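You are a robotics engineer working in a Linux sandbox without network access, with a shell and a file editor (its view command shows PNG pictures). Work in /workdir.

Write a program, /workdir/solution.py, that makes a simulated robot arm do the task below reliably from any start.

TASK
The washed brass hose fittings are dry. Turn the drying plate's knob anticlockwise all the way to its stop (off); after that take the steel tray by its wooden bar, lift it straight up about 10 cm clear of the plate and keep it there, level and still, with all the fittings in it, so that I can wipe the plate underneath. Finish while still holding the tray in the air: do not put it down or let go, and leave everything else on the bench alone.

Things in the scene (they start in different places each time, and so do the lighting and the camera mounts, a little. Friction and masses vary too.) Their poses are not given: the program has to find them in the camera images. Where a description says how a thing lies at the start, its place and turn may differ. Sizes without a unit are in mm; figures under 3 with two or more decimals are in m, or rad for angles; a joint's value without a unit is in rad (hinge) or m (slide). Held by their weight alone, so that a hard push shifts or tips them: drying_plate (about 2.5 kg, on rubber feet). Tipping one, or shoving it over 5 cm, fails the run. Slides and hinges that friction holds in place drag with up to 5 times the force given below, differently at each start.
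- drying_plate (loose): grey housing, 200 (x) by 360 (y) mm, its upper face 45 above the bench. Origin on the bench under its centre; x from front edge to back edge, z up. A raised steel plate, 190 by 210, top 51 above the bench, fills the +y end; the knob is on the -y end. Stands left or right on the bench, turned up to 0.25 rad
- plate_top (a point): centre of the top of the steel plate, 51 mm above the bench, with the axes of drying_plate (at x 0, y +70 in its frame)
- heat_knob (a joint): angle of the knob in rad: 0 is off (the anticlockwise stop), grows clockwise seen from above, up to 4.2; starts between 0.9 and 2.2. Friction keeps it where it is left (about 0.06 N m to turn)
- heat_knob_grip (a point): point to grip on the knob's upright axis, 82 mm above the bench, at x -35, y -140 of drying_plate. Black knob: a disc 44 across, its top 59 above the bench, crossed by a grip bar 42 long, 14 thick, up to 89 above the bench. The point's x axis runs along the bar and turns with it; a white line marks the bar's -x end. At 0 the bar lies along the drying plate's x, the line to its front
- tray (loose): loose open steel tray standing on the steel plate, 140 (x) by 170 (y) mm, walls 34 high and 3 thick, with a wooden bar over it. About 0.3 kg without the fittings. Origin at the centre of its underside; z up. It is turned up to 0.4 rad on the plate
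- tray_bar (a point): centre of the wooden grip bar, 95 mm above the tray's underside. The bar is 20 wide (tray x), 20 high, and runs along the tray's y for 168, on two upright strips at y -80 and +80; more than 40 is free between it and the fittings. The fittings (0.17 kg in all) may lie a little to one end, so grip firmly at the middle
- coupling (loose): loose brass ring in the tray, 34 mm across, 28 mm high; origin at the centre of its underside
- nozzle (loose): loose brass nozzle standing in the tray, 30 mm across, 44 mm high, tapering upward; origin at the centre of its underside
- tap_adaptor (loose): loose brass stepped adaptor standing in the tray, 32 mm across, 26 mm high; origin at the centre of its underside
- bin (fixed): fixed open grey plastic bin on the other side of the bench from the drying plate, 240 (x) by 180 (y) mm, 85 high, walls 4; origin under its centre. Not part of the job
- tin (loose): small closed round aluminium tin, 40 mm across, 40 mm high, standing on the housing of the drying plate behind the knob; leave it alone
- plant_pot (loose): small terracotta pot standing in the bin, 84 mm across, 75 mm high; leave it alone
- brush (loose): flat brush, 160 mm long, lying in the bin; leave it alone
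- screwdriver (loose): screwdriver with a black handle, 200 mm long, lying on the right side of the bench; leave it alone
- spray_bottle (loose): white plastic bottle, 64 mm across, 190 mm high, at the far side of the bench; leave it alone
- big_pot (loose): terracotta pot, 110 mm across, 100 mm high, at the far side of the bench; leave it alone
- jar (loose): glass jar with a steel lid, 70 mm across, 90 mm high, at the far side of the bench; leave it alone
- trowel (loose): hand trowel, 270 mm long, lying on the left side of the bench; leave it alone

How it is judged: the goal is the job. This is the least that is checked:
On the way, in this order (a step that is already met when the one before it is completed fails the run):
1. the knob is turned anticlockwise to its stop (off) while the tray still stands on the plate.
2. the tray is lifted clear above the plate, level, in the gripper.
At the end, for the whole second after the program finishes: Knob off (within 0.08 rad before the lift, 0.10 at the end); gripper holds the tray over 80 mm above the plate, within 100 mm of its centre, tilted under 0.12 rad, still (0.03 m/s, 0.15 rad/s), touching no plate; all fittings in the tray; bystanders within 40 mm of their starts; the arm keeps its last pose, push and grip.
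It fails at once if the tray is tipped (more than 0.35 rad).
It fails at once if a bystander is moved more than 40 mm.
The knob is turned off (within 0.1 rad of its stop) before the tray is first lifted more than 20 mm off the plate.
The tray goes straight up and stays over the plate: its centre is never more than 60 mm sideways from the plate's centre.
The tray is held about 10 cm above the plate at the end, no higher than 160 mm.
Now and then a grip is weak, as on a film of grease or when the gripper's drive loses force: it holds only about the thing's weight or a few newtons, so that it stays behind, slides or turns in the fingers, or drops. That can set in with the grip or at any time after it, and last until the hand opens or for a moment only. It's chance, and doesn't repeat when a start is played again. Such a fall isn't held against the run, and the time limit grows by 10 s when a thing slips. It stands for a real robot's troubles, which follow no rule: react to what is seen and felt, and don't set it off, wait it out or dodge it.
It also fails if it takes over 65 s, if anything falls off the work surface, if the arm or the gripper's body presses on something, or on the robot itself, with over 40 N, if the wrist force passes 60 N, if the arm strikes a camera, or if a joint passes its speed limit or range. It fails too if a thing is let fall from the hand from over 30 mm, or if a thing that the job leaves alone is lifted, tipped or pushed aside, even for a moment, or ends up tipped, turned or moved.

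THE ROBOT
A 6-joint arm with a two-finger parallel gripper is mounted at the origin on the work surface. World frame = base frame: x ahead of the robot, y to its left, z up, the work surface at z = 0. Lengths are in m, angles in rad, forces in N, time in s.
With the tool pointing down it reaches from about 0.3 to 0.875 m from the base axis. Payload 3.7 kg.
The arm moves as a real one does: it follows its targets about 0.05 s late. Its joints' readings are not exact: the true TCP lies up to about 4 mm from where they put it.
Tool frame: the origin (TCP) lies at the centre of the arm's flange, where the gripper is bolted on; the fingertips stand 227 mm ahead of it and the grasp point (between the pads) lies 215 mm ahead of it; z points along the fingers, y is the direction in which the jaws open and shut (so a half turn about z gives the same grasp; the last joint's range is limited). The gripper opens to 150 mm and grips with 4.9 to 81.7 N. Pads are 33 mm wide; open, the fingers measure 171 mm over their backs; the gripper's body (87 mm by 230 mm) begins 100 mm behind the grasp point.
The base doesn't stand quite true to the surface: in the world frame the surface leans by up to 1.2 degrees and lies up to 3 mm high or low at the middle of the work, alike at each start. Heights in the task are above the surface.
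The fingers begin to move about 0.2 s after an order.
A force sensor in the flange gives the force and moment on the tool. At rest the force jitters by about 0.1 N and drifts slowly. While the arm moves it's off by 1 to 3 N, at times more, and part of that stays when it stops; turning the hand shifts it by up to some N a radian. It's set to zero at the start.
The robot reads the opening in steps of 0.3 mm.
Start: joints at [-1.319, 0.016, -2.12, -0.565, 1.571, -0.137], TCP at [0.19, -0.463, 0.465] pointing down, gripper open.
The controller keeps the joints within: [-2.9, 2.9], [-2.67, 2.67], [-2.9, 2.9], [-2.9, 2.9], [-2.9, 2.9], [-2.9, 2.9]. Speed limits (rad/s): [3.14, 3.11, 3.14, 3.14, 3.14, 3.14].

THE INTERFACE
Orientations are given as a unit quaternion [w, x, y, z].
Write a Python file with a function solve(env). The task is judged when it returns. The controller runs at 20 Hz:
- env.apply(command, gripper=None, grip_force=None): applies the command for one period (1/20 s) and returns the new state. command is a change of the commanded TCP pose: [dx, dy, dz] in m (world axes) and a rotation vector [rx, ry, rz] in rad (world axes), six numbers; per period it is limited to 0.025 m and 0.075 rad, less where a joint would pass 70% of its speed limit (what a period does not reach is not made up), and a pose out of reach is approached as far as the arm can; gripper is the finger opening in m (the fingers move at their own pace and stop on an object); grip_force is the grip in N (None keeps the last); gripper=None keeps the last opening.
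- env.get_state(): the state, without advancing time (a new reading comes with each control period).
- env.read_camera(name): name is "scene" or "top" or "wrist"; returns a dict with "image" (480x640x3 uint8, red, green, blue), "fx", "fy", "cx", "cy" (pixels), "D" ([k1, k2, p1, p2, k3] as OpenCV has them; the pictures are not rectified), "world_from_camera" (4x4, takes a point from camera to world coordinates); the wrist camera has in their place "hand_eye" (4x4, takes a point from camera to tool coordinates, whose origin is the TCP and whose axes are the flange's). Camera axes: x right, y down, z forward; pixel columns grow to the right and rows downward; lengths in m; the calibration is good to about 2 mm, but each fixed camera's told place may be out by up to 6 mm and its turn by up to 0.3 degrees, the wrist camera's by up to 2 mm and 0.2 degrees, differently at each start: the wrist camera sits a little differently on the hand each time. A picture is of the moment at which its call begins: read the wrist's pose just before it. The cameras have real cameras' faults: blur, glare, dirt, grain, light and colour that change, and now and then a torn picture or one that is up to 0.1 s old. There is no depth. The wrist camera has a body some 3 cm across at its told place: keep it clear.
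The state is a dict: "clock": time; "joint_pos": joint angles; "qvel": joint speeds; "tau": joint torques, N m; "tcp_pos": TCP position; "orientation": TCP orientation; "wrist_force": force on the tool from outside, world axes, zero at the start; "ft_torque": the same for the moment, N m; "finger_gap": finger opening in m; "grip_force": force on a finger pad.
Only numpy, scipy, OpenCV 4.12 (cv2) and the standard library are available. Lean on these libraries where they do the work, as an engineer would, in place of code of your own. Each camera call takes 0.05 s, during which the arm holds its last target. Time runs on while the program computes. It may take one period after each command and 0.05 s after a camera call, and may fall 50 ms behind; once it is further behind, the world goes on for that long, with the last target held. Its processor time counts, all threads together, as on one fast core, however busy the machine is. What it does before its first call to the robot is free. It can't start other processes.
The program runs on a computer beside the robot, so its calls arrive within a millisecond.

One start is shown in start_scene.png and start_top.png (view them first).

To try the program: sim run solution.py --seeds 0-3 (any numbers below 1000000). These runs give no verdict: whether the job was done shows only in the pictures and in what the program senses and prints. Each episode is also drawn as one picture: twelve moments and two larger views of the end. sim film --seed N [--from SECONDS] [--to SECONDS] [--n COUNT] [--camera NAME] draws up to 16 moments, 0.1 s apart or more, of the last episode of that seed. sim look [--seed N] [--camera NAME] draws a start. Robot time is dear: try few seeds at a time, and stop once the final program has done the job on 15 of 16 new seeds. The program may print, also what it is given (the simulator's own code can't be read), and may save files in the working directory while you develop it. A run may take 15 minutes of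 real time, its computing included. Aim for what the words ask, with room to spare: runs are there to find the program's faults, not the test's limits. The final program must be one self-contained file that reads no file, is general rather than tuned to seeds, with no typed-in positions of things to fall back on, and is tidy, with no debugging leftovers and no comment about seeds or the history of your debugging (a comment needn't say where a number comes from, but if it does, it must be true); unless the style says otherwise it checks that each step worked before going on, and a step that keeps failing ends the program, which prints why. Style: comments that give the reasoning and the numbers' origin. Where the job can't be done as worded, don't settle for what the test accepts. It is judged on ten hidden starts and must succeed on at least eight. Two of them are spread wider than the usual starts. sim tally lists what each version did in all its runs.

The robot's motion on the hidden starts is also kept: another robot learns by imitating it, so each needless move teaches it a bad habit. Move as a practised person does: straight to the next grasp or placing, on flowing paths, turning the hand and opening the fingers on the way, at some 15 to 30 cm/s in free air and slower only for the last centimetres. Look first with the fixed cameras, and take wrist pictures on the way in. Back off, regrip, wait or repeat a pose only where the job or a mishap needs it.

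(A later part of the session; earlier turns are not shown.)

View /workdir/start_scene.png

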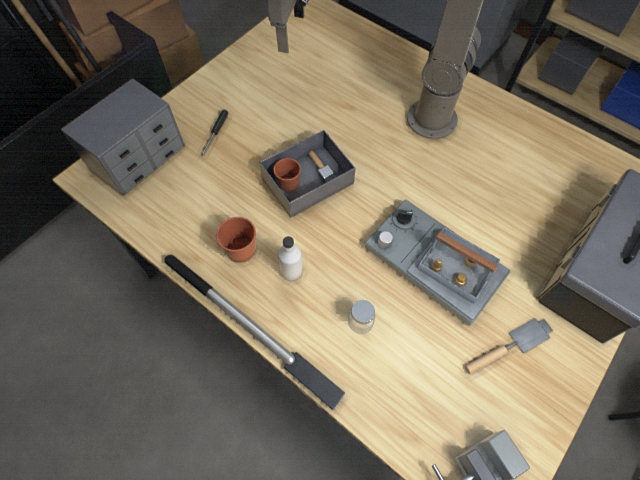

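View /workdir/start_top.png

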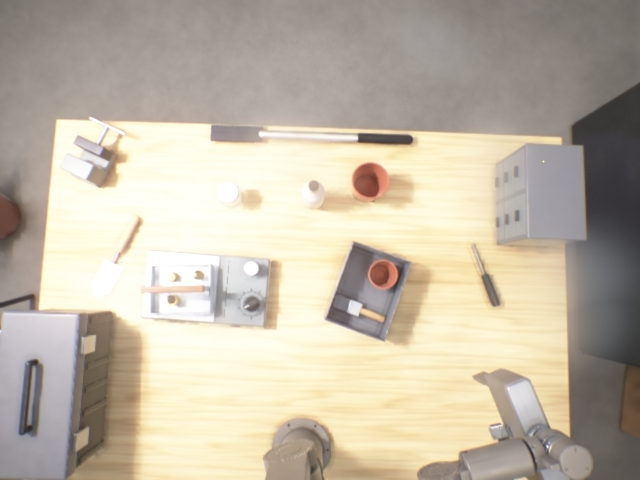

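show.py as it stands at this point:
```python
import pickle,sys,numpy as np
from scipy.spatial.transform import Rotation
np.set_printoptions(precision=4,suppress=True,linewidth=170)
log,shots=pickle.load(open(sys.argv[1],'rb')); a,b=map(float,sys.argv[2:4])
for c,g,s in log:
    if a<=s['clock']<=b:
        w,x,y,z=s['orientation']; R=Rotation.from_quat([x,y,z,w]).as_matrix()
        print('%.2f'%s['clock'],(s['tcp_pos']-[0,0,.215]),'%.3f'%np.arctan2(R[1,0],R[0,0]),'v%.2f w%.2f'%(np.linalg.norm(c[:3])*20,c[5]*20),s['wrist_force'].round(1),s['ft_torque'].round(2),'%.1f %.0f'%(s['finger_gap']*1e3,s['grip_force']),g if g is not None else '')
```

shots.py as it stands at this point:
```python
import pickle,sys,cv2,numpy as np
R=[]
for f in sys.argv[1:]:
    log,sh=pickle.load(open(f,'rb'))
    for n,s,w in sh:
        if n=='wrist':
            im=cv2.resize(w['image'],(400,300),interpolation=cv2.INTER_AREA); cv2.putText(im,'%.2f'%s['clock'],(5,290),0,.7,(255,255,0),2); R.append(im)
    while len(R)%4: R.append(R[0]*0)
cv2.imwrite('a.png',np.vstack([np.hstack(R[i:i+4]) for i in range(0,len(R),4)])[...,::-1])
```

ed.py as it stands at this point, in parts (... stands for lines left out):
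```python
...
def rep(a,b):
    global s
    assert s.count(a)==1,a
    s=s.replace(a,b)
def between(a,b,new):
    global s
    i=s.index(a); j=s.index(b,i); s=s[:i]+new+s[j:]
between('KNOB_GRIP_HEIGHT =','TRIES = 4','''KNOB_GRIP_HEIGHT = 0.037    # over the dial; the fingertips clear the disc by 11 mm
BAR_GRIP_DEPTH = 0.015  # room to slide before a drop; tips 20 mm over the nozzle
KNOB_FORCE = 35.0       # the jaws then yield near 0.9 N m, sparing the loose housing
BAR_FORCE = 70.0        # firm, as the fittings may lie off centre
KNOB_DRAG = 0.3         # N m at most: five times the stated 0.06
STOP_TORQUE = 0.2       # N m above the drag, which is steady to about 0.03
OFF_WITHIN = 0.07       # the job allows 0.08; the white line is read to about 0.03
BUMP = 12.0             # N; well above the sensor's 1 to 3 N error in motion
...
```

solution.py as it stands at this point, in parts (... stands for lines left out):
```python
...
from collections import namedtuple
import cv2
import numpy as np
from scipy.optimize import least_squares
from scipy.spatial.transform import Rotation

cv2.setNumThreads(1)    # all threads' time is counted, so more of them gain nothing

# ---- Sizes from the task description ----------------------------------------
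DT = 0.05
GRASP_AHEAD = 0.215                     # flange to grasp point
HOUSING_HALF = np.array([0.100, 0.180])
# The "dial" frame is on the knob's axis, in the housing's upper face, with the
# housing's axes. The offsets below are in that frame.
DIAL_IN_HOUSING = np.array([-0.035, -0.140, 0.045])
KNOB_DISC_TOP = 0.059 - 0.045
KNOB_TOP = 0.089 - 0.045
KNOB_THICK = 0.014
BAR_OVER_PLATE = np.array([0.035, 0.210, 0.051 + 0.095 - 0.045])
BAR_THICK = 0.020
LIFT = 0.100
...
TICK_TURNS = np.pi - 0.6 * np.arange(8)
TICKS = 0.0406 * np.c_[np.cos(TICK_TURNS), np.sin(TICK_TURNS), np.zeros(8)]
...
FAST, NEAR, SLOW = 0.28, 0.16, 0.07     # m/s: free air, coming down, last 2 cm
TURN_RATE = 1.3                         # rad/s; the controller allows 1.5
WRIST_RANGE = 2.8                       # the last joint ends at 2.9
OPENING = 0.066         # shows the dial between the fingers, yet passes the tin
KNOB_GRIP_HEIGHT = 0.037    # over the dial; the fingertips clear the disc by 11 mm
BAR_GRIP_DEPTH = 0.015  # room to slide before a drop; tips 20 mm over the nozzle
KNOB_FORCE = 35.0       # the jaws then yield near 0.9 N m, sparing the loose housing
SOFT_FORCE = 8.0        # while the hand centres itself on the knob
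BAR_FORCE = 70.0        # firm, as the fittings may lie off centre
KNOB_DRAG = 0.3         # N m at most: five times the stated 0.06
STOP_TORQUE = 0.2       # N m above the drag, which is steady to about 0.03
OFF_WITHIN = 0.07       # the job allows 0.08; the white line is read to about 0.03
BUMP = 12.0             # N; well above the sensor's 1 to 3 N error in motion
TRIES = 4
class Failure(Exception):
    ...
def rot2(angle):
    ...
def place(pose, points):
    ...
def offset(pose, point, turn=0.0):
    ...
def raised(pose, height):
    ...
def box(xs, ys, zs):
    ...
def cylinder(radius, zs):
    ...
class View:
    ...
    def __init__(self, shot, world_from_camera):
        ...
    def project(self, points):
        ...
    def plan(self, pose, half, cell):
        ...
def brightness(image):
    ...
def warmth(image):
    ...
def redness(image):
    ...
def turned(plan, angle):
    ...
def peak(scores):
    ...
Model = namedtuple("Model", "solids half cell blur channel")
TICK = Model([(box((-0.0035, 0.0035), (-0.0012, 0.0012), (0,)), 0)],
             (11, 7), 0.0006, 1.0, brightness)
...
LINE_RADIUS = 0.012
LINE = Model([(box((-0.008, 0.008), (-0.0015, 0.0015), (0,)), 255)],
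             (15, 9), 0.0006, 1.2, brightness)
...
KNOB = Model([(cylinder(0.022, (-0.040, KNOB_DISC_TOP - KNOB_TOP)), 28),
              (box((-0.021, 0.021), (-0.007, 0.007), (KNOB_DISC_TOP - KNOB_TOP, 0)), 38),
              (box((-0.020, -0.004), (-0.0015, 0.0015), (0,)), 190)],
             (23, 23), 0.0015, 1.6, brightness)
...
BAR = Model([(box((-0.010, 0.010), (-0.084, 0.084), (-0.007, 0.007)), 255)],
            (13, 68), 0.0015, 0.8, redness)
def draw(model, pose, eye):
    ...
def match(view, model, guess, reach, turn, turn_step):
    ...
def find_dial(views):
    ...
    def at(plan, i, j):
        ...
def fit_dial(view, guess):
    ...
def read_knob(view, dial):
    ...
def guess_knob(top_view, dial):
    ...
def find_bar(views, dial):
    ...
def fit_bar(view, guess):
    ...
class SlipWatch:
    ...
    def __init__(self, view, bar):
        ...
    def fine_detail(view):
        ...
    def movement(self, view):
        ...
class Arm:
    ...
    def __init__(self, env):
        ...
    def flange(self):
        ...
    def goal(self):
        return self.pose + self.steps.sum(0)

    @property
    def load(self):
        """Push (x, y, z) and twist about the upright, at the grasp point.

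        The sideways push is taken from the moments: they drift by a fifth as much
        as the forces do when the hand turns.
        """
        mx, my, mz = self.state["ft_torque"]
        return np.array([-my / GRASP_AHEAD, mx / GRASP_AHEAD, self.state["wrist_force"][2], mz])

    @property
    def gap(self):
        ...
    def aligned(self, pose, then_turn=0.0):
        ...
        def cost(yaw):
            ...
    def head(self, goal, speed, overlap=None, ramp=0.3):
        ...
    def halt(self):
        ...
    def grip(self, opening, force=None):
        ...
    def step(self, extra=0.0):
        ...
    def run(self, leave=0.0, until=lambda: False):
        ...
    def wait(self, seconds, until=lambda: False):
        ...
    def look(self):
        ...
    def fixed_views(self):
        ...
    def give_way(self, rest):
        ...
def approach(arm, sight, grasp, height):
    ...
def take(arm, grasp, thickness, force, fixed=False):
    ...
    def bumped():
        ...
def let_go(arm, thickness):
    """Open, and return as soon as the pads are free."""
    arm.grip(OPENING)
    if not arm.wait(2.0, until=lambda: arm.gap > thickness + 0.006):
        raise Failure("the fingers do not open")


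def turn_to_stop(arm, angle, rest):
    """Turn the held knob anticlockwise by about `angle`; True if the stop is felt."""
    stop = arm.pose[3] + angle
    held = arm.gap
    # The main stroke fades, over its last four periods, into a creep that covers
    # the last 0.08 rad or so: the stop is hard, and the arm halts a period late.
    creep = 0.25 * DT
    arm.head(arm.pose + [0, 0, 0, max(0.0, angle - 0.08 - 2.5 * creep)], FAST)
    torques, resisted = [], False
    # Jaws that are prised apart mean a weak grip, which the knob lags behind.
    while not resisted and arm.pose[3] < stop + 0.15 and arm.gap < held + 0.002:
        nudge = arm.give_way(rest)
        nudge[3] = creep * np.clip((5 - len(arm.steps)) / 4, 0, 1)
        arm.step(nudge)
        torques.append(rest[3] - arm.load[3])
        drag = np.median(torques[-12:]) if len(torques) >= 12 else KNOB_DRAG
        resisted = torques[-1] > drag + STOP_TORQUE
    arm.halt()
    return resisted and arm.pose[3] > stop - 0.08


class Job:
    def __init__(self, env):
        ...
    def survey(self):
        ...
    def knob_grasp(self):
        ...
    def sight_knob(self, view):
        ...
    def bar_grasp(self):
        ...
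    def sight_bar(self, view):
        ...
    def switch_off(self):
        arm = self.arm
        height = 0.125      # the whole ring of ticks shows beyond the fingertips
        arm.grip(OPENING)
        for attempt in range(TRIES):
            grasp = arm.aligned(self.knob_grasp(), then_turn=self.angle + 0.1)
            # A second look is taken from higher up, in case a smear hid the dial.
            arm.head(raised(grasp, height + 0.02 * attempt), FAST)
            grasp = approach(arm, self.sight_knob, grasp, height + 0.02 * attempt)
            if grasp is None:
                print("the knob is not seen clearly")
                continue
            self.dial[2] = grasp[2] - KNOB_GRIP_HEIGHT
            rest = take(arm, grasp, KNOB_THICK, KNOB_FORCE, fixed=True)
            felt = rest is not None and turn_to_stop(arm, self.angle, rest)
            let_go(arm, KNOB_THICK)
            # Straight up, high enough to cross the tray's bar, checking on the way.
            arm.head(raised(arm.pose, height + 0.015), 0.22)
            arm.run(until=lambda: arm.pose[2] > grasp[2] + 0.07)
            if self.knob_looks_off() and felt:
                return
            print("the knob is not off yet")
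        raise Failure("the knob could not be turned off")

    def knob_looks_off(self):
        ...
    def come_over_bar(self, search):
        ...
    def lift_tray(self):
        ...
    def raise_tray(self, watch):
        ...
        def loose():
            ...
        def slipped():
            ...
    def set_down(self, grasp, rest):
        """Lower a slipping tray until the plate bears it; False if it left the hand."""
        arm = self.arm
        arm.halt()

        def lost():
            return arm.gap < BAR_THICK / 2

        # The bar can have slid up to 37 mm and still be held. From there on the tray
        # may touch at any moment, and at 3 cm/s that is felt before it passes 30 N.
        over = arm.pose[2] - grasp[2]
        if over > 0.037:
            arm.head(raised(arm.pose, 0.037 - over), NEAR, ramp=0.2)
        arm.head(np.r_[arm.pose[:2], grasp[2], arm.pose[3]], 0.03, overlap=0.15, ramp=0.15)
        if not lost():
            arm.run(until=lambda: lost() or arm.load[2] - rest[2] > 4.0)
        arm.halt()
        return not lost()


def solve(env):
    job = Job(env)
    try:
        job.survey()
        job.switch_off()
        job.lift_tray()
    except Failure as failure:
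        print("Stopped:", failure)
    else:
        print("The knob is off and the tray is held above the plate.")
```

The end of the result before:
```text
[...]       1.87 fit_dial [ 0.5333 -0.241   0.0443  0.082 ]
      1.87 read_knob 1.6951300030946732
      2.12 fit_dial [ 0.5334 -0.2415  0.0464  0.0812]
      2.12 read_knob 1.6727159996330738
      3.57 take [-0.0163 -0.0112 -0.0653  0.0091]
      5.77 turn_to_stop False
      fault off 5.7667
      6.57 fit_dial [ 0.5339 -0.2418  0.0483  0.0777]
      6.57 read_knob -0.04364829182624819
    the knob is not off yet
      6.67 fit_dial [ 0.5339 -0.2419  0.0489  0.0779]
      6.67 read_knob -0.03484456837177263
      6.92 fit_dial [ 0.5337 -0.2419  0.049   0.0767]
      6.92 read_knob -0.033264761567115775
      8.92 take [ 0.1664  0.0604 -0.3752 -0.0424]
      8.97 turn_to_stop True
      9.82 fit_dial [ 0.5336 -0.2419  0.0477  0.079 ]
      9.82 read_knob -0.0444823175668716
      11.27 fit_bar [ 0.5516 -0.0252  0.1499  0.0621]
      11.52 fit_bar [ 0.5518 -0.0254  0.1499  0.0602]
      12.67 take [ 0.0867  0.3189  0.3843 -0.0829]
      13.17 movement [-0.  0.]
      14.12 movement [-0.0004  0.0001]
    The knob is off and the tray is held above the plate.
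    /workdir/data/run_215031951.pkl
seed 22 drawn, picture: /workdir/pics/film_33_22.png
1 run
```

```bash
cd /workdir; python3 show.py data/run_215000722.pkl 10.1 12.4; echo; python3 show.py data/run_215031951.pkl 5.4 9.3;  python3 shots.py data/run_214964541.pkl data/run_215000722.pkl
```

View /workdir/a.png

```text
10.11 [0.495  0.3455 0.1759] 1.211 v0.14 w0.00 [-2.5 -0.6 -6.7] [ 0.01  0.03 -0.04] 19.5 70 
10.16 [0.4951 0.3455 0.1835] 1.211 v0.14 w0.00 [-2.8 -1.3 -6.1] [ 0.1  -0.12 -0.05] 19.5 70 
10.21 [0.4952 0.3456 0.1915] 1.211 v0.14 w0.00 [-1.2 -0.6 -5.7] [ 0.11 -0.16 -0.04] 19.5 70 
10.26 [0.4952 0.3456 0.1991] 1.211 v0.14 w0.00 [-2.3 -1.  -5.3] [ 0.12 -0.16 -0.04] 19.5 70 
10.31 [0.4953 0.3456 0.2065] 1.211 v0.14 w0.00 [-1.7 -0.2 -6. ] [ 0.1  -0.13 -0.04] 19.5 70 0.024
10.36 [0.4952 0.3456 0.2135] 1.211 v0.13 w0.00 [-2.4  0.4 -4.6] [ 0.08 -0.11 -0.05] 19.5 70 
10.41 [0.4952 0.3456 0.2202] 1.211 v0.11 w0.00 [-2.1  0.1 -4.7] [ 0.08 -0.09 -0.03] 19.5 70 
10.46 [0.4953 0.3456 0.2261] 1.211 v0.09 w0.00 [-2.5 -0.3 -5.3] [ 0.1  -0.12 -0.04] 19.5 70 
10.51 [0.4954 0.3457 0.2312] 1.211 v0.06 w0.00 [-2.4 -1.1 -0.6] [ 0.09 -0.07 -0.02] 22.0 0 
10.56 [0.4956 0.3458 0.2349] 1.211 v0.01 w0.00 [-1.2 -0.8  0.9] [ 0.05 -0.07 -0.01] 23.2 0 
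10.61 [0.4956 0.3458 0.2353] 1.211 v0.05 w0.00 [-1.9 -0.1  0.3] [ 0.03 -0.03 -0.03] 23.8 0 
10.66 [0.4955 0.3458 0.2331] 1.211 v0.10 w0.00 [-2.3 -0.   2. ] [ 0.03 -0.03 -0.04] 23.8 0 
10.71 [0.4955 0.3458 0.2279] 1.211 v0.15 w0.00 [-1.6 -0.3  2.6] [ 0.01 -0.01 -0.03] 24.1 0 
10.76 [0.4954 0.3457 0.2199] 1.211 v0.15 w0.00 [-2.1  0.   1.7] [ 0.04 -0.04 -0.04] 24.1 0 
10.81 [0.4953 0.3456 0.2107] 1.211 v0.15 w0.00 [-3.  -0.   1.4] [ 0.01 -0.02 -0.07] 24.1 0 
10.86 [0.4952 0.3456 0.2019] 1.211 v0.15 w0.00 [-2.2 -0.1 -0.3] [ 0.01 -0.03 -0.04] 24.1 0 
10.91 [0.4952 0.3456 0.1938] 1.211 v0.15 w0.00 [-2.9  0.6  0.2] [ 0.02 -0.04 -0.05] 24.1 0 
10.96 [0.4953 0.3456 0.1861] 1.211 v0.15 w0.00 [-2.4 -0.7  0.2] [ 0.05 -0.04 -0.02] 24.1 0 
11.01 [0.4953 0.3456 0.1788] 1.211 v0.11 w0.00 [-3.1  0.2 -0.2] [ 0.04 -0.06 -0.06] 24.1 0 
11.06 [0.4952 0.3456 0.1727] 1.211 v0.06 w0.00 [-2.4 -0.  -1.4] [ 0.03 -0.05 -0.05] 24.1 0 
11.11 [0.4952 0.3456 0.1689] 1.211 v0.03 w0.00 [-2.  -1.  -0.6] [ 0.03 -0.02 -0.02] 24.1 0 
11.16 [0.4953 0.3457 0.1679] 1.211 v0.03 w0.00 [-4.1 -1.4  6.3] [-0.19  0.39 -0.05] 24.1 3 
11.21 [0.4956 0.3458 0.1681] 1.211 v0.00 w0.00 [-2.4 -0.2  1.4] [-0.03  0.02 -0.04] 24.1 0 0.066
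11.26 [0.4956 0.3458 0.1681] 1.211 v0.00 w0.00 [-2.3 -0.1  0.8] [-0.02 -0.02 -0.05] 24.1 0 
11.31 [0.4956 0.3458 0.1682] 1.211 v0.00 w0.00 [-2.2 -0.1  0.7] [-0.02 -0.01 -0.05] 24.1 0 
11.36 [0.4956 0.3458 0.1682] 1.211 v0.00 w0.00 [-2.2 -0.1  0.8] [-0.02 -0.01 -0.04] 24.1 0 
11.41 [0.4956 0.3458 0.1681] 1.211 v0.00 w0.00 [-2.   0.1  0.4] [ 0.02 -0.04 -0.04] 27.8 0 
11.51 [0.4956 0.3458 0.1681] 1.211 v0.00 w0.00 [-2.1  0.1  0.3] [ 0.03 -0.03 -0.05] 43.3 0 
11.56 [0.4955 0.3458 0.1682] 1.211 v0.04 w0.00 [-1.6  0.3  0.2] [ 0.04 -0.07 -0.04] 51.9 0 
11.61 [0.4952 0.3456 0.169 ] 1.211 v0.10 w0.00 [-2.3  0.9 -0.7] [ 0.01 -0.04 -0.06] 60.1 0 
11.66 [0.495  0.3455 0.1724] 1.211 v0.16 w0.00 [-1.7 -0.4 -3.4] [ 0.05 -0.04 -0.02] 64.0 0 
11.71 [0.495  0.3455 0.1799] 1.211 v0.22 w0.00 [-1.8 -0.4 -3.3] [ 0.05 -0.06 -0.03] 65.3 0 
11.76 [0.4951 0.3455 0.1913] 1.211 v0.26 w0.00 [-2.1 -0.2 -1.5] [ 0.05 -0.04 -0.03] 65.9 0 
11.81 [0.4952 0.3456 0.2053] 1.211 v0.26 w0.00 [-1.9 -0.8  0.3] [ 0.05 -0.07 -0.05] 65.9 0 
11.86 [0.4953 0.3456 0.2201] 1.211 v0.26 w0.00 [-1.9 -0.7  0.2] [ 0.05 -0.06 -0.02] 65.9 0 
11.91 [0.4953 0.3456 0.2343] 1.211 v0.22 w0.00 [-1.7 -0.  -0.2] [ 0.05 -0.04 -0.03] 65.9 0 
11.96 [0.4953 0.3456 0.2468] 1.211 v0.16 w0.00 [-3.4 -0.4  2.1] [ 0.04 -0.06 -0.04] 65.9 0 
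12.01 [0.4953 0.3457 0.2562] 1.211 v0.10 w0.00 [-1.8  0.7  2. ] [ 0.04 -0.05 -0.05] 65.9 0 
12.11 [0.4953 0.3457 0.2621] 1.211 v0.04 w-0.00 [-1.9 -0.2  0.9] [ 0.07 -0.1  -0.04] 65.9 0 
12.16 [0.4951 0.3456 0.2609] 1.211 v0.01 w-0.00 [-2.6 -0.1 -0.8] [ 0.02 -0.01 -0.04] 65.9 0 
12.21 [0.4952 0.3456 0.2601] 1.211 v0.01 w-0.00 [-1.9  0.4 -0.2] [ 0.02 -0.04 -0.05] 65.9 0 
12.26 [0.4955 0.3457 0.2593] 1.211 v0.01 w-0.01 [-2.1  0.1  0.4] [ 0.02 -0.02 -0.03] 65.9 0 
12.31 [0.496  0.3458 0.2586] 1.210 v0.01 w-0.01 [-2.2 -0.5  0. ] [ 0.03 -0.03 -0.02] 65.9 0 

5.42 [ 0.5336 -0.2415  0.0831] 0.066 v0.00 w0.25 [1.9 1.4 0.2] [ 0.45 -0.12 -0.18] 14.0 5 
5.47 [ 0.5336 -0.2415  0.0831] 0.079 v0.00 w0.25 [1.7 1.2 0.7] [ 0.48 -0.07 -0.19] 14.0 5 
5.52 [ 0.5336 -0.2415  0.0831] 0.091 v0.00 w0.25 [2.1 1.7 0.2] [ 0.53 -0.11 -0.26] 14.3 5 
5.57 [ 0.5336 -0.2415  0.0831] 0.103 v0.00 w0.25 [ 2.9  1.2 -0.7] [ 0.48 -0.29 -0.3 ] 14.6 5 
5.62 [ 0.5337 -0.2415  0.0831] 0.116 v0.00 w0.25 [ 3.6  1.3 -1. ] [ 0.51 -0.47 -0.3 ] 14.9 5 
5.67 [ 0.5337 -0.2415  0.0831] 0.128 v0.00 w0.25 [ 3.4  1.7 -1.8] [ 0.53 -0.47 -0.31] 15.2 5 
5.72 [ 0.5337 -0.2415  0.0831] 0.141 v0.00 w0.25 [ 4.   1.  -2.2] [ 0.53 -0.58 -0.32] 15.6 5 
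5.77 [ 0.5337 -0.2415  0.0831] 0.153 v0.00 w0.25 [ 3.7  1.7 -2. ] [ 0.59 -0.51 -0.33] 16.2 5 
5.82 [ 0.5337 -0.2415  0.0831] 0.163 v0.00 w0.00 [ 3.9  1.1 -2.6] [ 0.61 -0.48 -0.31] 16.5 5 0.066
5.87 [ 0.5337 -0.2415  0.0832] 0.164 v0.00 w0.00 [ 3.8  1.3 -2.5] [ 0.61 -0.49 -0.32] 16.5 5 
5.92 [ 0.5337 -0.2415  0.0831] 0.164 v0.00 w0.00 [ 3.5  1.3 -2.6] [ 0.61 -0.49 -0.34] 16.5 5 
5.97 [ 0.5337 -0.2415  0.0831] 0.164 v0.00 w0.00 [ 3.8  1.4 -2.7] [ 0.61 -0.49 -0.34] 16.5 5 
6.02 [ 0.5337 -0.2416  0.0833] 0.164 v0.00 w0.00 [ 1.3 -0.7 -0.3] [ 0.02 -0.03 -0.07] 20.1 0 
6.07 [ 0.5338 -0.2417  0.0835] 0.164 v0.00 w0.00 [ 1.5 -1.   0.2] [-0.   -0.04 -0.08] 27.4 0 
6.12 [ 0.5338 -0.2417  0.0838] 0.164 v0.03 w0.00 [ 1.6 -0.9  0.2] [ 0.01 -0.06 -0.06] 35.7 0 
6.17 [ 0.5337 -0.2416  0.0848] 0.164 v0.08 w0.00 [ 2.2 -0.7 -0.9] [-0.   -0.07 -0.07] 44.2 0 
6.22 [ 0.5335 -0.2415  0.0879] 0.164 v0.14 w0.00 [ 1.7 -1.  -0.9] [ 0.02 -0.08 -0.08] 53.1 0 
6.27 [ 0.5334 -0.2415  0.0941] 0.164 v0.18 w0.00 [ 1.7 -0.3 -1.1] [ 0.01 -0.04 -0.06] 61.0 0 
6.32 [ 0.5335 -0.2415  0.1034] 0.164 v0.21 w0.00 [ 1.8 -1.   0.3] [ 0.   -0.05 -0.07] 64.4 0 
6.37 [ 0.5336 -0.2415  0.1148] 0.164 v0.22 w0.00 [ 1.4 -0.8 -1. ] [-0.   -0.06 -0.07] 65.3 0 
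6.42 [ 0.5337 -0.2416  0.127 ] 0.164 v0.22 w0.00 [ 1.7 -0.7 -0.8] [-0.01 -0.06 -0.08] 65.9 0 
6.47 [ 0.5337 -0.2416  0.1388] 0.164 v0.22 w0.00 [1.2 0.1 0.2] [-0.01 -0.05 -0.07] 65.9 0 
6.52 [ 0.5337 -0.2416  0.1501] 0.164 v0.22 w0.00 [ 1.6 -0.3 -0.5] [-0.02 -0.04 -0.07] 65.9 0 
6.62 [ 0.534  -0.2418  0.1662] 0.164 v0.22 w-0.00 [ 3.2 -2.1  1. ] [-0.08 -0.18 -0.09] 65.9 0 
6.72 [ 0.5336 -0.2416  0.1734] 0.164 v0.22 w-0.02 [ 2.3 -0.6 -1. ] [-0.04 -0.12 -0.06] 65.9 0 
6.77 [ 0.5334 -0.2414  0.1786] 0.163 v0.23 w-0.07 [ 0.9 -0.4 -3.5] [ 0.02 -0.   -0.06] 65.9 0 
6.82 [ 0.5334 -0.2414  0.189 ] 0.159 v0.23 w-0.12 [ 2.  -1.3 -1.4] [-0.01 -0.03 -0.1 ] 65.9 0 
6.87 [ 0.5336 -0.2416  0.2021] 0.153 v0.21 w-0.16 [ 1.5 -1.2 -0.2] [ 0.01 -0.06 -0.07] 65.9 0 
6.97 [ 0.5342 -0.2419  0.2209] 0.145 v0.16 w-0.18 [ 3.7 -1.3  1.7] [-0.07 -0.17 -0.06] 65.9 0 0.04
7.02 [ 0.5338 -0.2417  0.2236] 0.136 v0.08 w-0.17 [ 2.7 -0.6 -1.5] [ 0.03 -0.   -0.11] 65.9 0 
7.07 [ 0.5339 -0.2417  0.227 ] 0.128 v0.02 w-0.14 [ 1.2 -0.7  0. ] [ 0.02  0.01 -0.05] 65.9 0 
7.12 [ 0.5341 -0.2418  0.2279] 0.121 v0.11 w-0.09 [ 1.2 -1.3  1.8] [ 0.01 -0.01 -0.06] 65.9 0 
7.17 [ 0.5343 -0.2419  0.2242] 0.117 v0.17 w-0.06 [ 2.  -0.9  3.1] [-0.   -0.07 -0.06] 62.2 0 
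7.22 [ 0.5342 -0.2419  0.2156] 0.114 v0.21 w-0.03 [ 1.8 -1.   2.3] [ 0.03 -0.08 -0.08] 55.2 0 
7.27 [ 0.534  -0.2418  0.2038] 0.113 v0.22 w-0.01 [ 2.1 -0.9  1.5] [ 0.03 -0.06 -0.06] 47.0 0 
7.32 [ 0.5338 -0.2417  0.191 ] 0.112 v0.22 w-0.01 [ 2.6 -1.1  0.6] [ 0.01 -0.05 -0.09] 42.4 0 
7.37 [ 0.5337 -0.2416  0.1786] 0.112 v0.22 w-0.01 [ 1.9  0.3 -0.3] [ 0.02 -0.05 -0.05] 40.9 0 
7.42 [ 0.5336 -0.2416  0.1669] 0.112 v0.20 w-0.01 [ 2.1 -1.  -0.6] [ 0.01 -0.06 -0.06] 40.3 0 
7.47 [ 0.5336 -0.2415  0.1563] 0.112 v0.17 w-0.00 [ 1.5 -0.2 -0.1] [ 0.03 -0.05 -0.05] 40.0 0 
7.52 [ 0.5336 -0.2415  0.1474] 0.111 v0.13 w-0.00 [ 1.8 -0.4  0.1] [ 0.01 -0.07 -0.08] 40.0 0 
7.57 [ 0.5336 -0.2415  0.1407] 0.111 v0.09 w-0.00 [ 1.2  0.4 -1. ] [ 0.02 -0.05 -0.08] 40.0 0 
7.62 [ 0.5336 -0.2415  0.1361] 0.111 v0.07 w-0.00 [ 1.4 -0.7 -0.5] [ 0.02 -0.05 -0.07] 40.0 0 
7.67 [ 0.5338 -0.2416  0.1333] 0.111 v0.07 w0.00 [ 1.9  0.4 -0.2] [ 0.03 -0.07 -0.06] 40.0 0 
7.72 [ 0.5339 -0.2418  0.1311] 0.111 v0.07 w0.00 [1.6 0.1 0.6] [ 0.03 -0.06 -0.03] 40.0 0 
7.77 [ 0.534  -0.2419  0.1287] 0.111 v0.07 w0.00 [ 2.1 -0.3  1.3] [ 0.04 -0.08 -0.05] 40.0 0 
7.82 [ 0.534  -0.2419  0.1257] 0.111 v0.07 w0.00 [ 1.1 -0.6  1.3] [ 0.   -0.04 -0.06] 40.0 0 
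7.87 [ 0.5339 -0.242   0.1222] 0.110 v0.08 w0.00 [ 1.7 -0.7  1.4] [ 0.04 -0.07 -0.08] 40.0 0 
7.92 [ 0.5339 -0.242   0.1183] 0.110 v0.08 w0.00 [ 2.  -0.5  1.1] [ 0.02 -0.06 -0.06] 40.0 0 
7.97 [ 0.5338 -0.242   0.114 ] 0.110 v0.08 w0.00 [ 1.7 -0.3  0.5] [-0.   -0.05 -0.06] 40.0 0 
8.02 [ 0.5338 -0.2421  0.1096] 0.110 v0.08 w0.00 [ 1.6 -0.5  1.3] [ 0.03 -0.06 -0.05] 40.0 0 
8.07 [ 0.5337 -0.2421  0.1052] 0.110 v0.07 w0.00 [ 1.2 -0.7  0.1] [ 0.   -0.05 -0.08] 40.0 0 
8.12 [ 0.5337 -0.2421  0.1013] 0.110 v0.06 w0.00 [ 2.  -0.6  0.5] [ 0.01 -0.07 -0.09] 40.0 0 
8.17 [ 0.5337 -0.2421  0.098 ] 0.110 v0.06 w0.00 [ 1.8 -0.3  0.3] [ 0.03 -0.05 -0.06] 40.0 0 
8.22 [ 0.5337 -0.2421  0.0951] 0.110 v0.06 w0.00 [ 2.  -0.8  0.9] [ 0.01 -0.06 -0.07] 40.0 0 
8.27 [ 0.5338 -0.2421  0.0922] 0.110 v0.05 w0.00 [ 2.7 -0.6  0.8] [ 0.02 -0.07 -0.09] 40.0 0 0.026000000000000002
8.32 [ 0.5338 -0.2421  0.0896] 0.110 v0.04 w0.00 [ 2.5 -0.5  1. ] [ 0.04 -0.1  -0.09] 40.0 0 0.0245
8.37 [ 0.5337 -0.2421  0.0874] 0.110 v0.02 w0.00 [ 1.8 -0.9 -0.4] [ 0.02 -0.05 -0.06] 40.0 0 0.023000000000000003
8.42 [ 0.5337 -0.2421  0.0862] 0.110 v0.01 w0.00 [ 1.2 -0.6 -0.2] [ 0.01 -0.04 -0.05] 40.0 0 0.021500000000000002
8.47 [ 0.5337 -0.2421  0.0858] 0.110 v0.00 w0.00 [ 1.  -0.8 -0.4] [ 0.01 -0.04 -0.04] 36.3 0 0.020000000000000004
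8.52 [ 0.5337 -0.2421  0.0859] 0.110 v0.00 w0.00 [ 1.  -0.7 -0.3] [ 0.   -0.03 -0.06] 29.6 0 0.018500000000000003
8.57 [ 0.5337 -0.2421  0.0859] 0.110 v0.00 w0.00 [ 1.2 -0.8 -0.2] [-0.01 -0.04 -0.04] 25.3 0 0.017
8.62 [ 0.5337 -0.2421  0.0859] 0.110 v0.00 w0.00 [ 1.1 -0.8 -0.1] [-0.   -0.04 -0.04] 22.9 0 0.015500000000000002
8.67 [ 0.5337 -0.2421  0.0859] 0.110 v0.00 w0.00 [ 1.2 -0.8 -0.1] [-0.01 -0.04 -0.04] 21.0 0 0.014000000000000002
8.72 [ 0.5337 -0.2421  0.0859] 0.110 v0.00 w0.00 [ 1.  -1.  -0.2] [ 0.   -0.03 -0.07] 19.5 0 0.012500000000000002
8.77 [ 0.5337 -0.2421  0.086 ] 0.110 v0.00 w0.00 [ 0.8 -0.7 -0.1] [-0.01 -0.03 -0.05] 17.7 0 0.011000000000000003
8.82 [ 0.5337 -0.2421  0.0861] 0.110 v0.00 w0.00 [ 0.5  0.2 -0.2] [ 0.26  0.06 -0.06] 16.5 1 0.009500000000000001
8.87 [ 0.5337 -0.2419  0.0861] 0.110 v0.00 w0.00 [-3.9  4.8  3.3] [ 1.44  1.21 -0.11] 14.9 3 0.008
8.92 [ 0.5336 -0.2419  0.0861] 0.108 v0.00 w0.00 [-1.2  3.   1.3] [ 0.91  0.52 -0.6 ] 14.0 35 0.0
8.97 [ 0.5335 -0.2419  0.0861] 0.108 v0.00 w0.00 [ 1.   2.  -1.7] [ 0.62  0.   -0.59] 14.0 35 
9.02 [ 0.5335 -0.2418  0.0861] 0.108 v0.00 w0.00 [ 1.1  2.  -1.9] [ 0.59 -0.05 -0.6 ] 14.0 35 0.066
9.07 [ 0.5335 -0.2418  0.0861] 0.108 v0.00 w0.00 [ 1.4  2.3 -1.9] [ 0.67 -0.1  -0.6 ] 14.0 35 
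9.12 [ 0.5335 -0.2418  0.0861] 0.109 v0.00 w0.00 [ 1.6  2.6 -1.7] [ 0.76 -0.15 -0.61] 14.0 35 
9.17 [ 0.5335 -0.2418  0.0861] 0.109 v0.00 w0.00 [ 1.8  3.2 -1.7] [ 0.84 -0.2  -0.61] 14.0 35 
9.22 [ 0.5335 -0.242   0.0863] 0.111 v0.00 w0.00 [ 2.2 -0.9  1.1] [-0.02 -0.07 -0.07] 18.0 0 
9.27 [ 0.5335 -0.242   0.0865] 0.111 v0.00 w0.00 [ 2.3 -0.8  0.1] [ 0.01 -0.09 -0.09] 25.0 0
```

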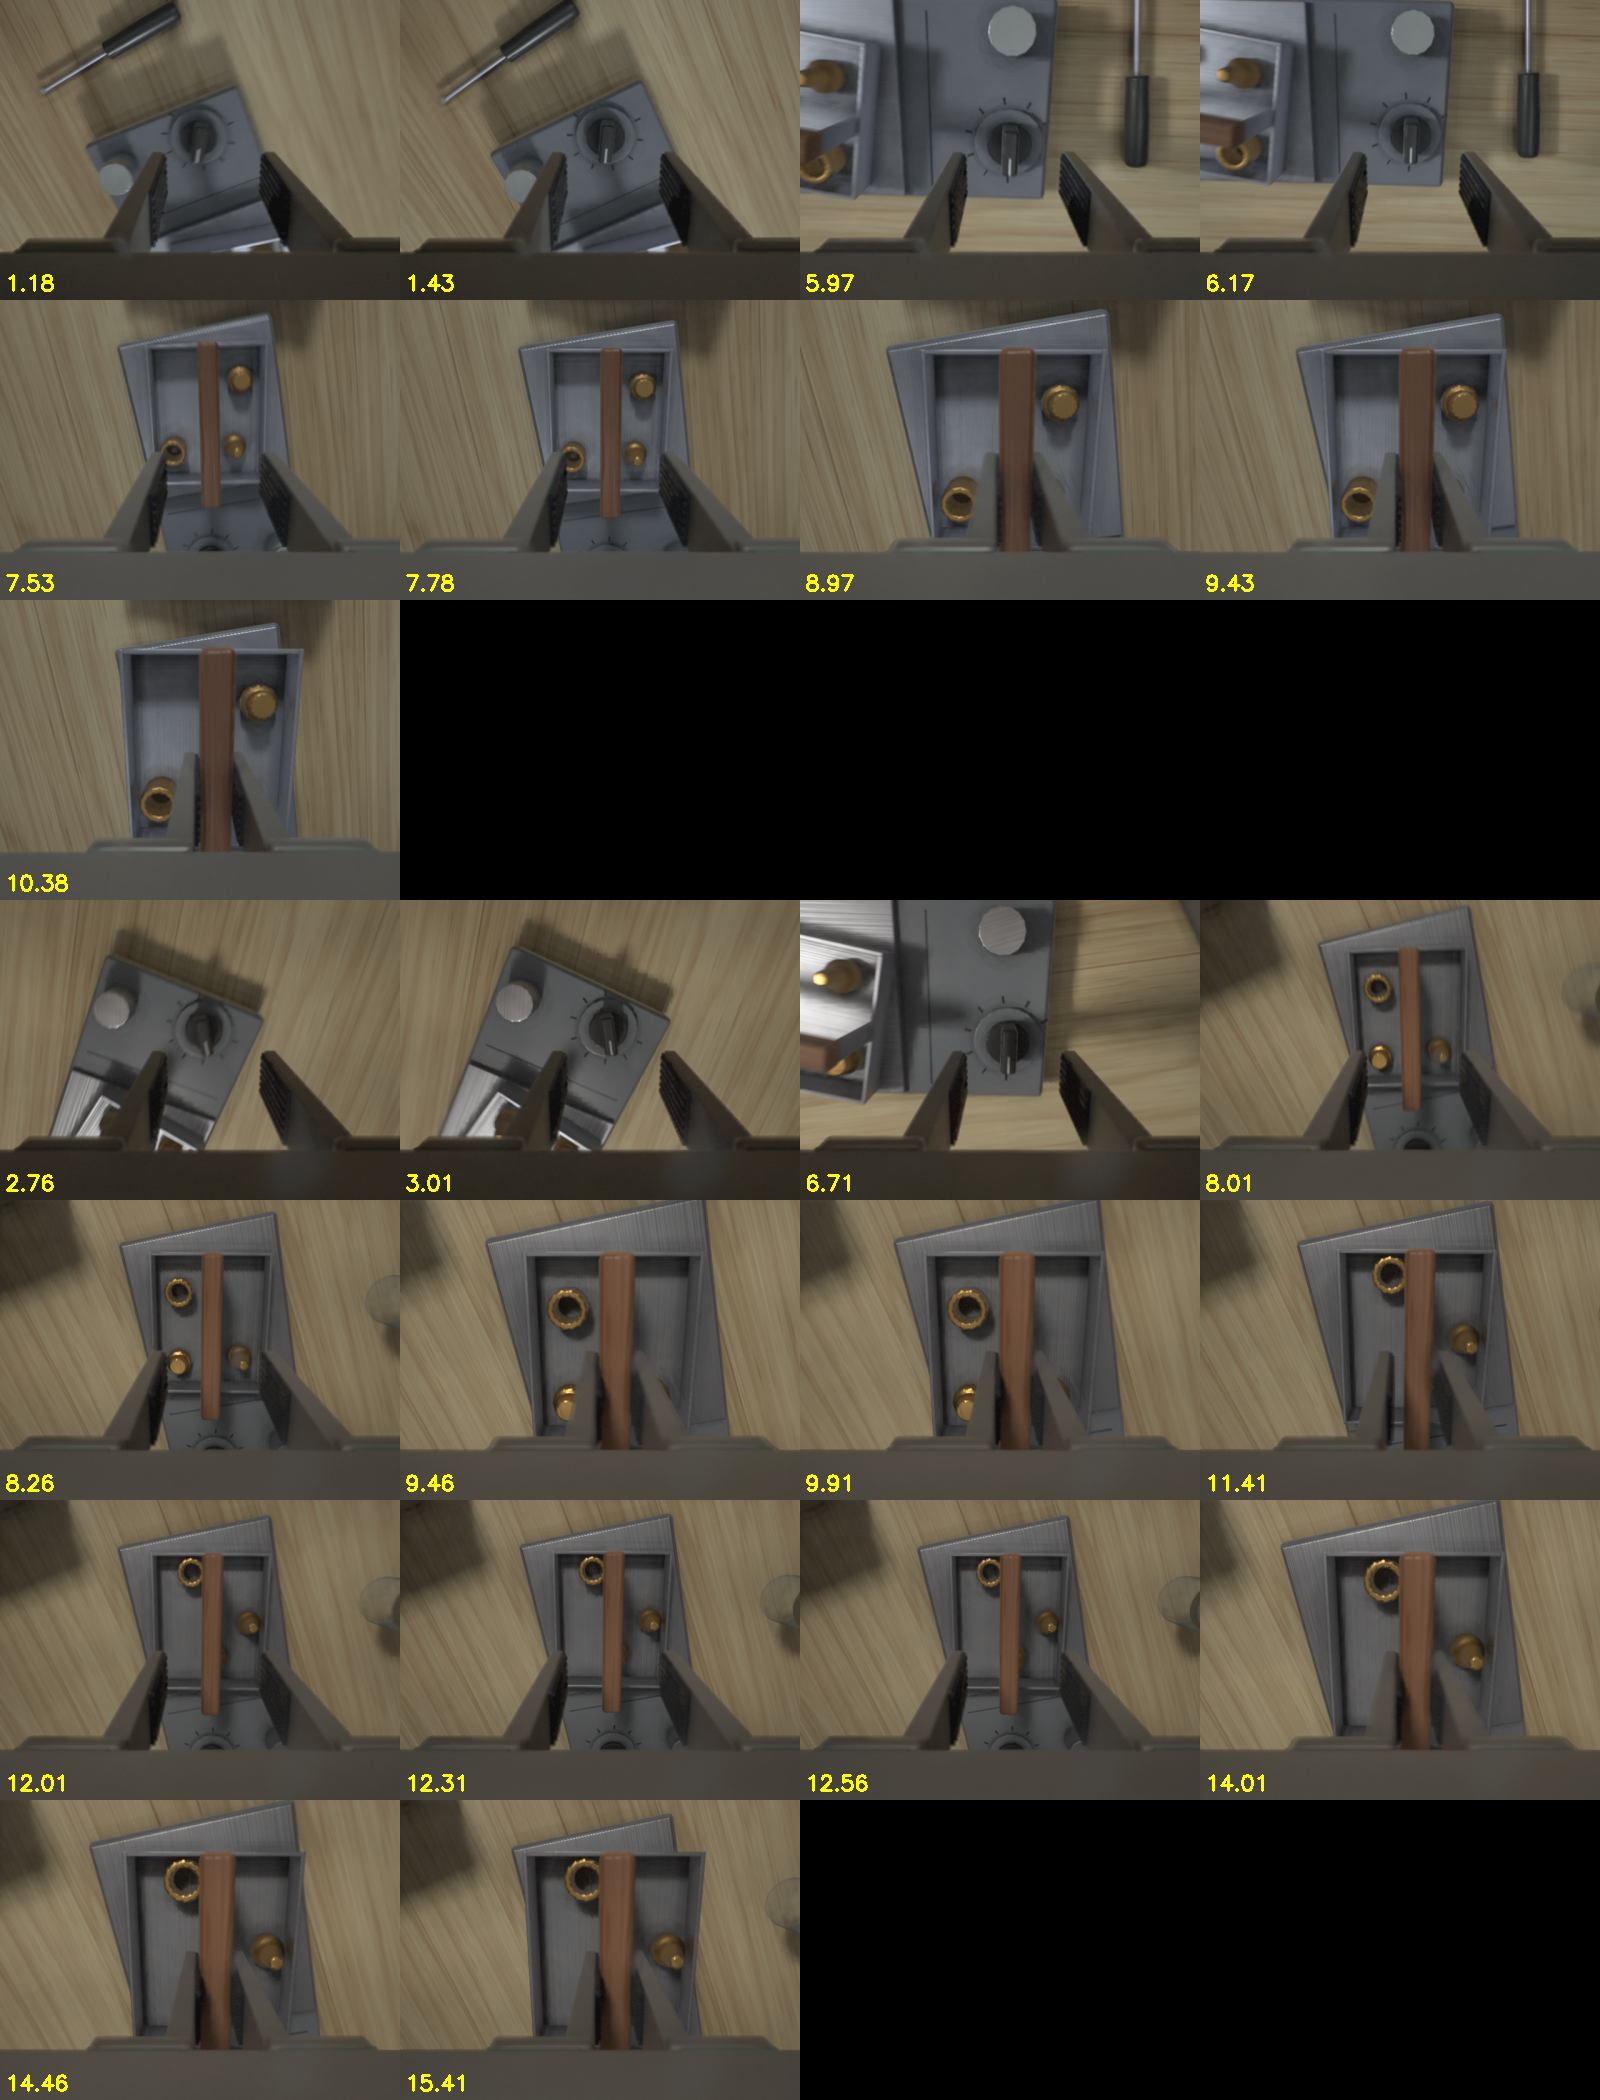

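```bash
cd /workdir; cat > ed4.py <<'E'
exec(open('ed.py').read().split("between('KNOB_GRIP")[0])
rep('''    # Jaws that are prised apart mean a weak grip, which the knob lags behind.
''','')
rep('''    return resisted and arm.pose[3] > stop - 0.08
''','''    if resisted:
        return arm.pose[3] > stop - 0.08
    # A weak grip is prised open instead, and the knob lags the hand by that wedge.
    lag = (arm.gap - held) / PAD_WIDTH
    return abs(arm.pose[3] - lag - stop) < 0.05
''')
rep('HOUSING_HALF =','PAD_WIDTH = 0.033\nHOUSING_HALF =')
rep('''        arm.grip(OPENING)
        for attempt''','''        arm.grip(OPENING)
        felt_before = False
        for attempt''')
rep('''            if self.knob_looks_off() and felt:
                return
''','''            # A glint can spoil the reading, so a stop felt twice needs no picture.
            if (self.knob_looks_off() or felt_before) and felt:
                return
            felt_before = felt
''')
rep("they drift by a fifth as much\n        as the forces do when","they drift far less than\n        the forces do when")
rep('''        # The bar can have slid up to 37 mm and still be held. From there on the tray
        # may touch at any moment, and at 3 cm/s that is felt before it passes 30 N.
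        over = arm.pose[2] - grasp[2]
        if over > 0.037:
            arm.head(raised(arm.pose, 0.037 - over), NEAR, ramp=0.2)
''','''        # The bar can have slid up to 37 mm and still be held. Within that height the
        # tray may touch at any moment, so go at 3 cm/s: some 10 N more each period.
        over = arm.pose[2] - grasp[2]
        if over > 0.04:
            arm.head(raised(arm.pose, 0.04 - over), NEAR, ramp=0.2)
''')
rep('''lambda: lost() or arm.load[2] - rest[2] > 4.0)''','''lambda: lost() or arm.load[2] - rest[2] > 4.0)''')
rep("The knob is off and the tray","The knob is off and the tray")
open('solution.py','w').write(s)
E
python3 ed4.py; sed -n '/^# ---- The job/,$p' solution.py; sim run solution.py --seeds 100-107
```

```text
# ---- The job ----------------------------------------------------------------
def approach(arm, sight, grasp, height):
    """Come down over a grasp from `height` above it, correcting it by eye.

    `sight(view)` gives the grasp as seen in a picture, or None. A picture may
    be torn or stale, so two must agree. Returns the grasp, or None.
    """
    wait_at = 0.6 * height      # the marks are still in view and the tips still clear
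    arm.head(raised(grasp, wait_at), SLOW, overlap=0.3)
    arm.run(until=lambda: np.hypot(*(arm.pose - grasp)[:2]) < 0.004
            and abs(arm.pose[3] - grasp[3]) < 0.05)
    earlier = []
    for _ in range(6):
        seen = sight(arm.look())
        if seen is not None:
            seen[3] -= np.pi * round((seen[3] - grasp[3]) / np.pi)
            for other in earlier:
                if np.hypot(*(seen - other)[:2]) < 0.003 and abs(seen[3] - other[3]) < 0.05:
                    # The later, slower picture is the better one, but height is the
                    # noisiest figure, so that is averaged.
                    return np.r_[seen[:2], (seen[2] + other[2]) / 2, seen[3]]
            earlier.append(seen)
            arm.head(raised(seen, wait_at), NEAR, ramp=0.2)
        arm.wait(0.2)
    return None


def take(arm, grasp, thickness, force, fixed=False):
    """Go down to `grasp` and close; give the free load reading, or None on a miss.

    The wrist camera's place is known to 2 or 3 mm. A loose thing just slides into
    the middle of the jaws, but snapping shut that far off a `fixed` one jolts the
    wrist by some 50 N; so there the jaws close softly while the hand gives way.
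    """
    if arm.goal[2] > grasp[2] + 0.025:
        arm.head(raised(grasp, 0.025), NEAR)
    arm.head(grasp, SLOW, overlap=0.35)
    arm.grip(thickness + 0.026)                 # 13 mm to spare on each side
    rest = arm.load

    def bumped():
        return arm.load[2] - rest[2] > BUMP

    # The fingers start 0.2 s after their order, just as the hand arrives.
    if arm.run(leave=0.25, until=bumped):
        arm.halt()
        return None
    centred = not fixed
    for period in range(40):
        if arm.gap > thickness + 0.018:         # the pads are still free
            rest = arm.load
        if centred:
            arm.grip(0.0, force)
        else:
            arm.grip(max(0.0, thickness + 0.012 - 0.0015 * period), SOFT_FORCE)
        arm.step(arm.give_way(rest))
        centred = centred or arm.gap < thickness + 0.001
        if arm.gap < thickness - 0.003:         # nothing between the pads
            return None
        if arm.gap < thickness + 0.002 and arm.state["grip_force"] > 0.7 * force:
            return rest
        if centred and period > 24:             # closed, but the grip never firmed up
            break
    return None


def let_go(arm, thickness):
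    """Open, and return as soon as the pads are free."""
    arm.grip(OPENING)
    if not arm.wait(2.0, until=lambda: arm.gap > thickness + 0.006):
        raise Failure("the fingers do not open")


def turn_to_stop(arm, angle, rest):
    """Turn the held knob anticlockwise by about `angle`; True if the stop is felt."""
    stop = arm.pose[3] + angle
    held = arm.gap
    # The main stroke fades, over its last four periods, into a creep that covers
    # the last 0.08 rad or so: the stop is hard, and the arm halts a period late.
    creep = 0.25 * DT
    arm.head(arm.pose + [0, 0, 0, max(0.0, angle - 0.08 - 2.5 * creep)], FAST)
    torques, resisted = [], False
    while not resisted and arm.pose[3] < stop + 0.15 and arm.gap < held + 0.002:
        nudge = arm.give_way(rest)
        nudge[3] = creep * np.clip((5 - len(arm.steps)) / 4, 0, 1)
        arm.step(nudge)
        torques.append(rest[3] - arm.load[3])
        drag = np.median(torques[-12:]) if len(torques) >= 12 else KNOB_DRAG
        resisted = torques[-1] > drag + STOP_TORQUE
    arm.halt()
    if resisted:
        return arm.pose[3] > stop - 0.08
    # A weak grip is prised open instead, and the knob lags the hand by that wedge.
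    lag = (arm.gap - held) / PAD_WIDTH
    return abs(arm.pose[3] - lag - stop) < 0.05


class Job:
    def __init__(self, env):
        self.arm = Arm(env)
        self.dial = self.angle = self.bar = None

    def survey(self):
        for _ in range(TRIES):
            views = self.arm.fixed_views()
            self.dial = find_dial(views)
            if self.dial is not None:
                self.angle = guess_knob(views[0], self.dial)
                self.bar = find_bar(views, self.dial)
                return
        raise Failure("the drying plate is not seen by the fixed cameras")

    def knob_grasp(self):
        """The jaws shut along the hand's y, so its x lies along the knob's bar."""
        return offset(self.dial, [0, 0, KNOB_GRIP_HEIGHT], -self.angle)

    def sight_knob(self, view):
        dial = fit_dial(view, self.dial)
        angle = None if dial is None else read_knob(view, dial)
        if angle is None:
            return None
        self.dial, self.angle = dial, angle
        return self.knob_grasp()

    def bar_grasp(self):
        return offset(self.bar, [0, 0, -BAR_GRIP_DEPTH], np.pi / 2)

    def sight_bar(self, view):
        bar = fit_bar(view, self.bar)
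        if bar is None:
            return None
        self.bar = bar
        return self.bar_grasp()

    def switch_off(self):
        arm = self.arm
        height = 0.125      # the whole ring of ticks shows beyond the fingertips
        arm.grip(OPENING)
        felt_before = False
        for attempt in range(TRIES):
            grasp = arm.aligned(self.knob_grasp(), then_turn=self.angle + 0.1)
            # A second look is taken from higher up, in case a smear hid the dial.
            arm.head(raised(grasp, height + 0.02 * attempt), FAST)
            grasp = approach(arm, self.sight_knob, grasp, height + 0.02 * attempt)
            if grasp is None:
                print("the knob is not seen clearly")
                continue
            self.dial[2] = grasp[2] - KNOB_GRIP_HEIGHT
            rest = take(arm, grasp, KNOB_THICK, KNOB_FORCE, fixed=True)
            felt = rest is not None and turn_to_stop(arm, self.angle, rest)
            let_go(arm, KNOB_THICK)
            # Straight up, high enough to cross the tray's bar, checking on the way.
            arm.head(raised(arm.pose, height + 0.015), 0.22)
            arm.run(until=lambda: arm.pose[2] > grasp[2] + 0.07)
            # A glint can spoil the reading, so a stop felt twice needs no picture.
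            if (self.knob_looks_off() or felt_before) and felt:
                return
            felt_before = felt
            print("the knob is not off yet")
        raise Failure("the knob could not be turned off")

    def knob_looks_off(self):
        """False if the white line is seen, and never at off."""
        height, seen = self.dial[2], False
        for _ in range(3):
            if self.sight_knob(self.arm.look()) is not None:
                self.dial[2] = height   # heights from a fast rising camera are poor
                if self.angle < OFF_WITHIN:
                    return True
                seen = True
            self.arm.wait(0.15)
        return not seen

    def come_over_bar(self, search):
        """Bring the hand over the bar and give the grasp, or None."""
        arm = self.arm
        height = 0.125      # both ends of the bar show
        if search:          # after a mishap the tray may be anywhere on the plate
            arm.head(np.r_[arm.goal[:2], self.bar_grasp()[2] + height, arm.goal[3]], FAST)
            arm.run(leave=0.1)
            self.bar = find_bar([arm.look()], self.dial)
        grasp = arm.aligned(self.bar_grasp())
        arm.head(raised(grasp, height), FAST)
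        return approach(arm, self.sight_bar, grasp, height)

    def lift_tray(self):
        arm = self.arm
        self.bar[2] = self.dial[2] + BAR_OVER_PLATE[2]
        grasp = None
        for attempt in range(TRIES):
            if grasp is None:
                grasp = self.come_over_bar(search=attempt > 0)
            if grasp is None:
                print("the tray's bar is not seen clearly")
                continue
            rest = take(arm, grasp, BAR_THICK, BAR_FORCE)
            if rest is None:
                print("no firm grip on the bar")
                let_go(arm, BAR_THICK)
                grasp = None
                continue
            watch = SlipWatch(arm.look(), self.bar)
            if self.raise_tray(watch):
                return
            print("the grip on the tray gave way")
            kept = self.set_down(grasp, rest)
            let_go(arm, BAR_THICK)
            # A tray that is back where it stood is simply gripped again.
            moved = watch.movement(arm.look()) if kept else None
            if moved is None or moved[1] > 0.004:
                grasp = None
        raise Failure("the tray could not be lifted")

    def raise_tray(self, watch):
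        """Lift straight up; True if the tray is then still firmly in the hand."""
        arm = self.arm
        held = arm.gap

        def loose():
            return abs(arm.gap - held) > 0.003 or arm.state["grip_force"] < 0.4 * BAR_FORCE

        def slipped():
            # Either limit is passed by a tilt of about 0.05 rad. A torn picture can
            # look like a slip, so it takes two in a row.
            for _ in range(2):
                moved = watch.movement(arm.look())
                if moved is not None and abs(moved[0]) < 0.005 and moved[1] < 0.003:
                    return False
            return True

        start = arm.pose[2]
        arm.head(raised(arm.pose, LIFT), 0.15, ramp=0.4)    # gently: loose parts
        # Look once early, while a fall would do no harm, and again at the top.
        arm.run(until=lambda: loose() or arm.pose[2] > start + 0.025)
        if loose() or slipped():
            return False
        return not (arm.run(until=loose) or arm.wait(0.2, until=loose) or slipped())

    def set_down(self, grasp, rest):
        """Lower a slipping tray until the plate bears it; False if it left the hand."""
        arm = self.arm
        arm.halt()

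        def lost():
            return arm.gap < BAR_THICK / 2

        # The bar can have slid up to 37 mm and still be held. Within that height the
        # tray may touch at any moment, so go at 3 cm/s: some 10 N more each period.
        over = arm.pose[2] - grasp[2]
        if over > 0.04:
            arm.head(raised(arm.pose, 0.04 - over), NEAR, ramp=0.2)
        arm.head(np.r_[arm.pose[:2], grasp[2], arm.pose[3]], 0.03, overlap=0.15, ramp=0.15)
        if not lost():
            arm.run(until=lambda: lost() or arm.load[2] - rest[2] > 4.0)
        arm.halt()
        return not lost()


def solve(env):
    job = Job(env)
    try:
        job.survey()
        job.switch_off()
        job.lift_tray()
    except Failure as failure:
        print("Stopped:", failure)
    else:
        print("The knob is off and the tray is held above the plate.")
seed 100: ran (12.02 s, 0.07 s of it while the program computed)
  peaks (forces smoothed over 0.04 s; joint_speed as a share of its limit): {'wrist_N': 8.73, 'joint_speed': 0.53}
  printed:
    The knob is off and the tray is held above the plate.
seed 101: ran (11.62 s, 0.07 s of it while the program computed)
  peaks (forces smoothed over 0.04 s; joint_speed as a share of its limit): {'wrist_N': 7.1, 'joint_speed': 0.41}
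  printed:
    The knob is off and the tray is held above the plate.
seed 102: ran (12.51 s, 0.06 s of it while the program computed)
  peaks (forces smoothed over 0.04 s; joint_speed as a share of its limit): {'wrist_N': 10.07, 'joint_speed': 0.51}
  printed:
    The knob is off and the tray is held above the plate.
seed 103: ran (12.3 s, 0.05 s of it while the program computed)
  peaks (forces smoothed over 0.04 s; joint_speed as a share of its limit): {'wrist_N': 6.18, 'joint_speed': 0.42}
  printed:
    The knob is off and the tray is held above the plate.
seed 104: ran (11.97 s, 0.07 s of it while the program computed)
  peaks (forces smoothed over 0.04 s; joint_speed as a share of its limit): {'wrist_N': 9.4, 'joint_speed': 0.52}
  printed:
    The knob is off and the tray is held above the plate.
seed 105: ran (12.47 s, 0.07 s of it while the program computed)
  peaks (forces smoothed over 0.04 s; joint_speed as a share of its limit): {'wrist_N': 11.8, 'joint_speed': 0.41}
  printed:
    The knob is off and the tray is held above the plate.
seed 106: ran (10.96 s, 0.06 s of it while the program computed)
  peaks (forces smoothed over 0.04 s; joint_speed as a share of its limit): {'wrist_N': 6.74, 'joint_speed': 0.54}
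  printed:
    The knob is off and the tray is held above the plate.
seed 107: ran (12.6 s)
  peaks (forces smoothed over 0.04 s; joint_speed as a share of its limit): {'wrist_N': 15.35, 'joint_speed': 0.4}
  printed:
    The knob is off and the tray is held above the plate.
seed 100 drawn, picture: /workdir/pics/film_41_100.png
seed 101 drawn, picture: /workdir/pics/film_41_101.png
seed 102 drawn, picture: /workdir/pics/film_41_102.png
seed 103 drawn, picture: /workdir/pics/film_41_103.png
seed 104 drawn, picture: /workdir/pics/film_41_104.png
seed 105 drawn, picture: /workdir/pics/film_41_105.png
seed 106 drawn, picture: /workdir/pics/film_41_106.png
seed 107 drawn, picture: /workdir/pics/film_41_107.png
8 run
```

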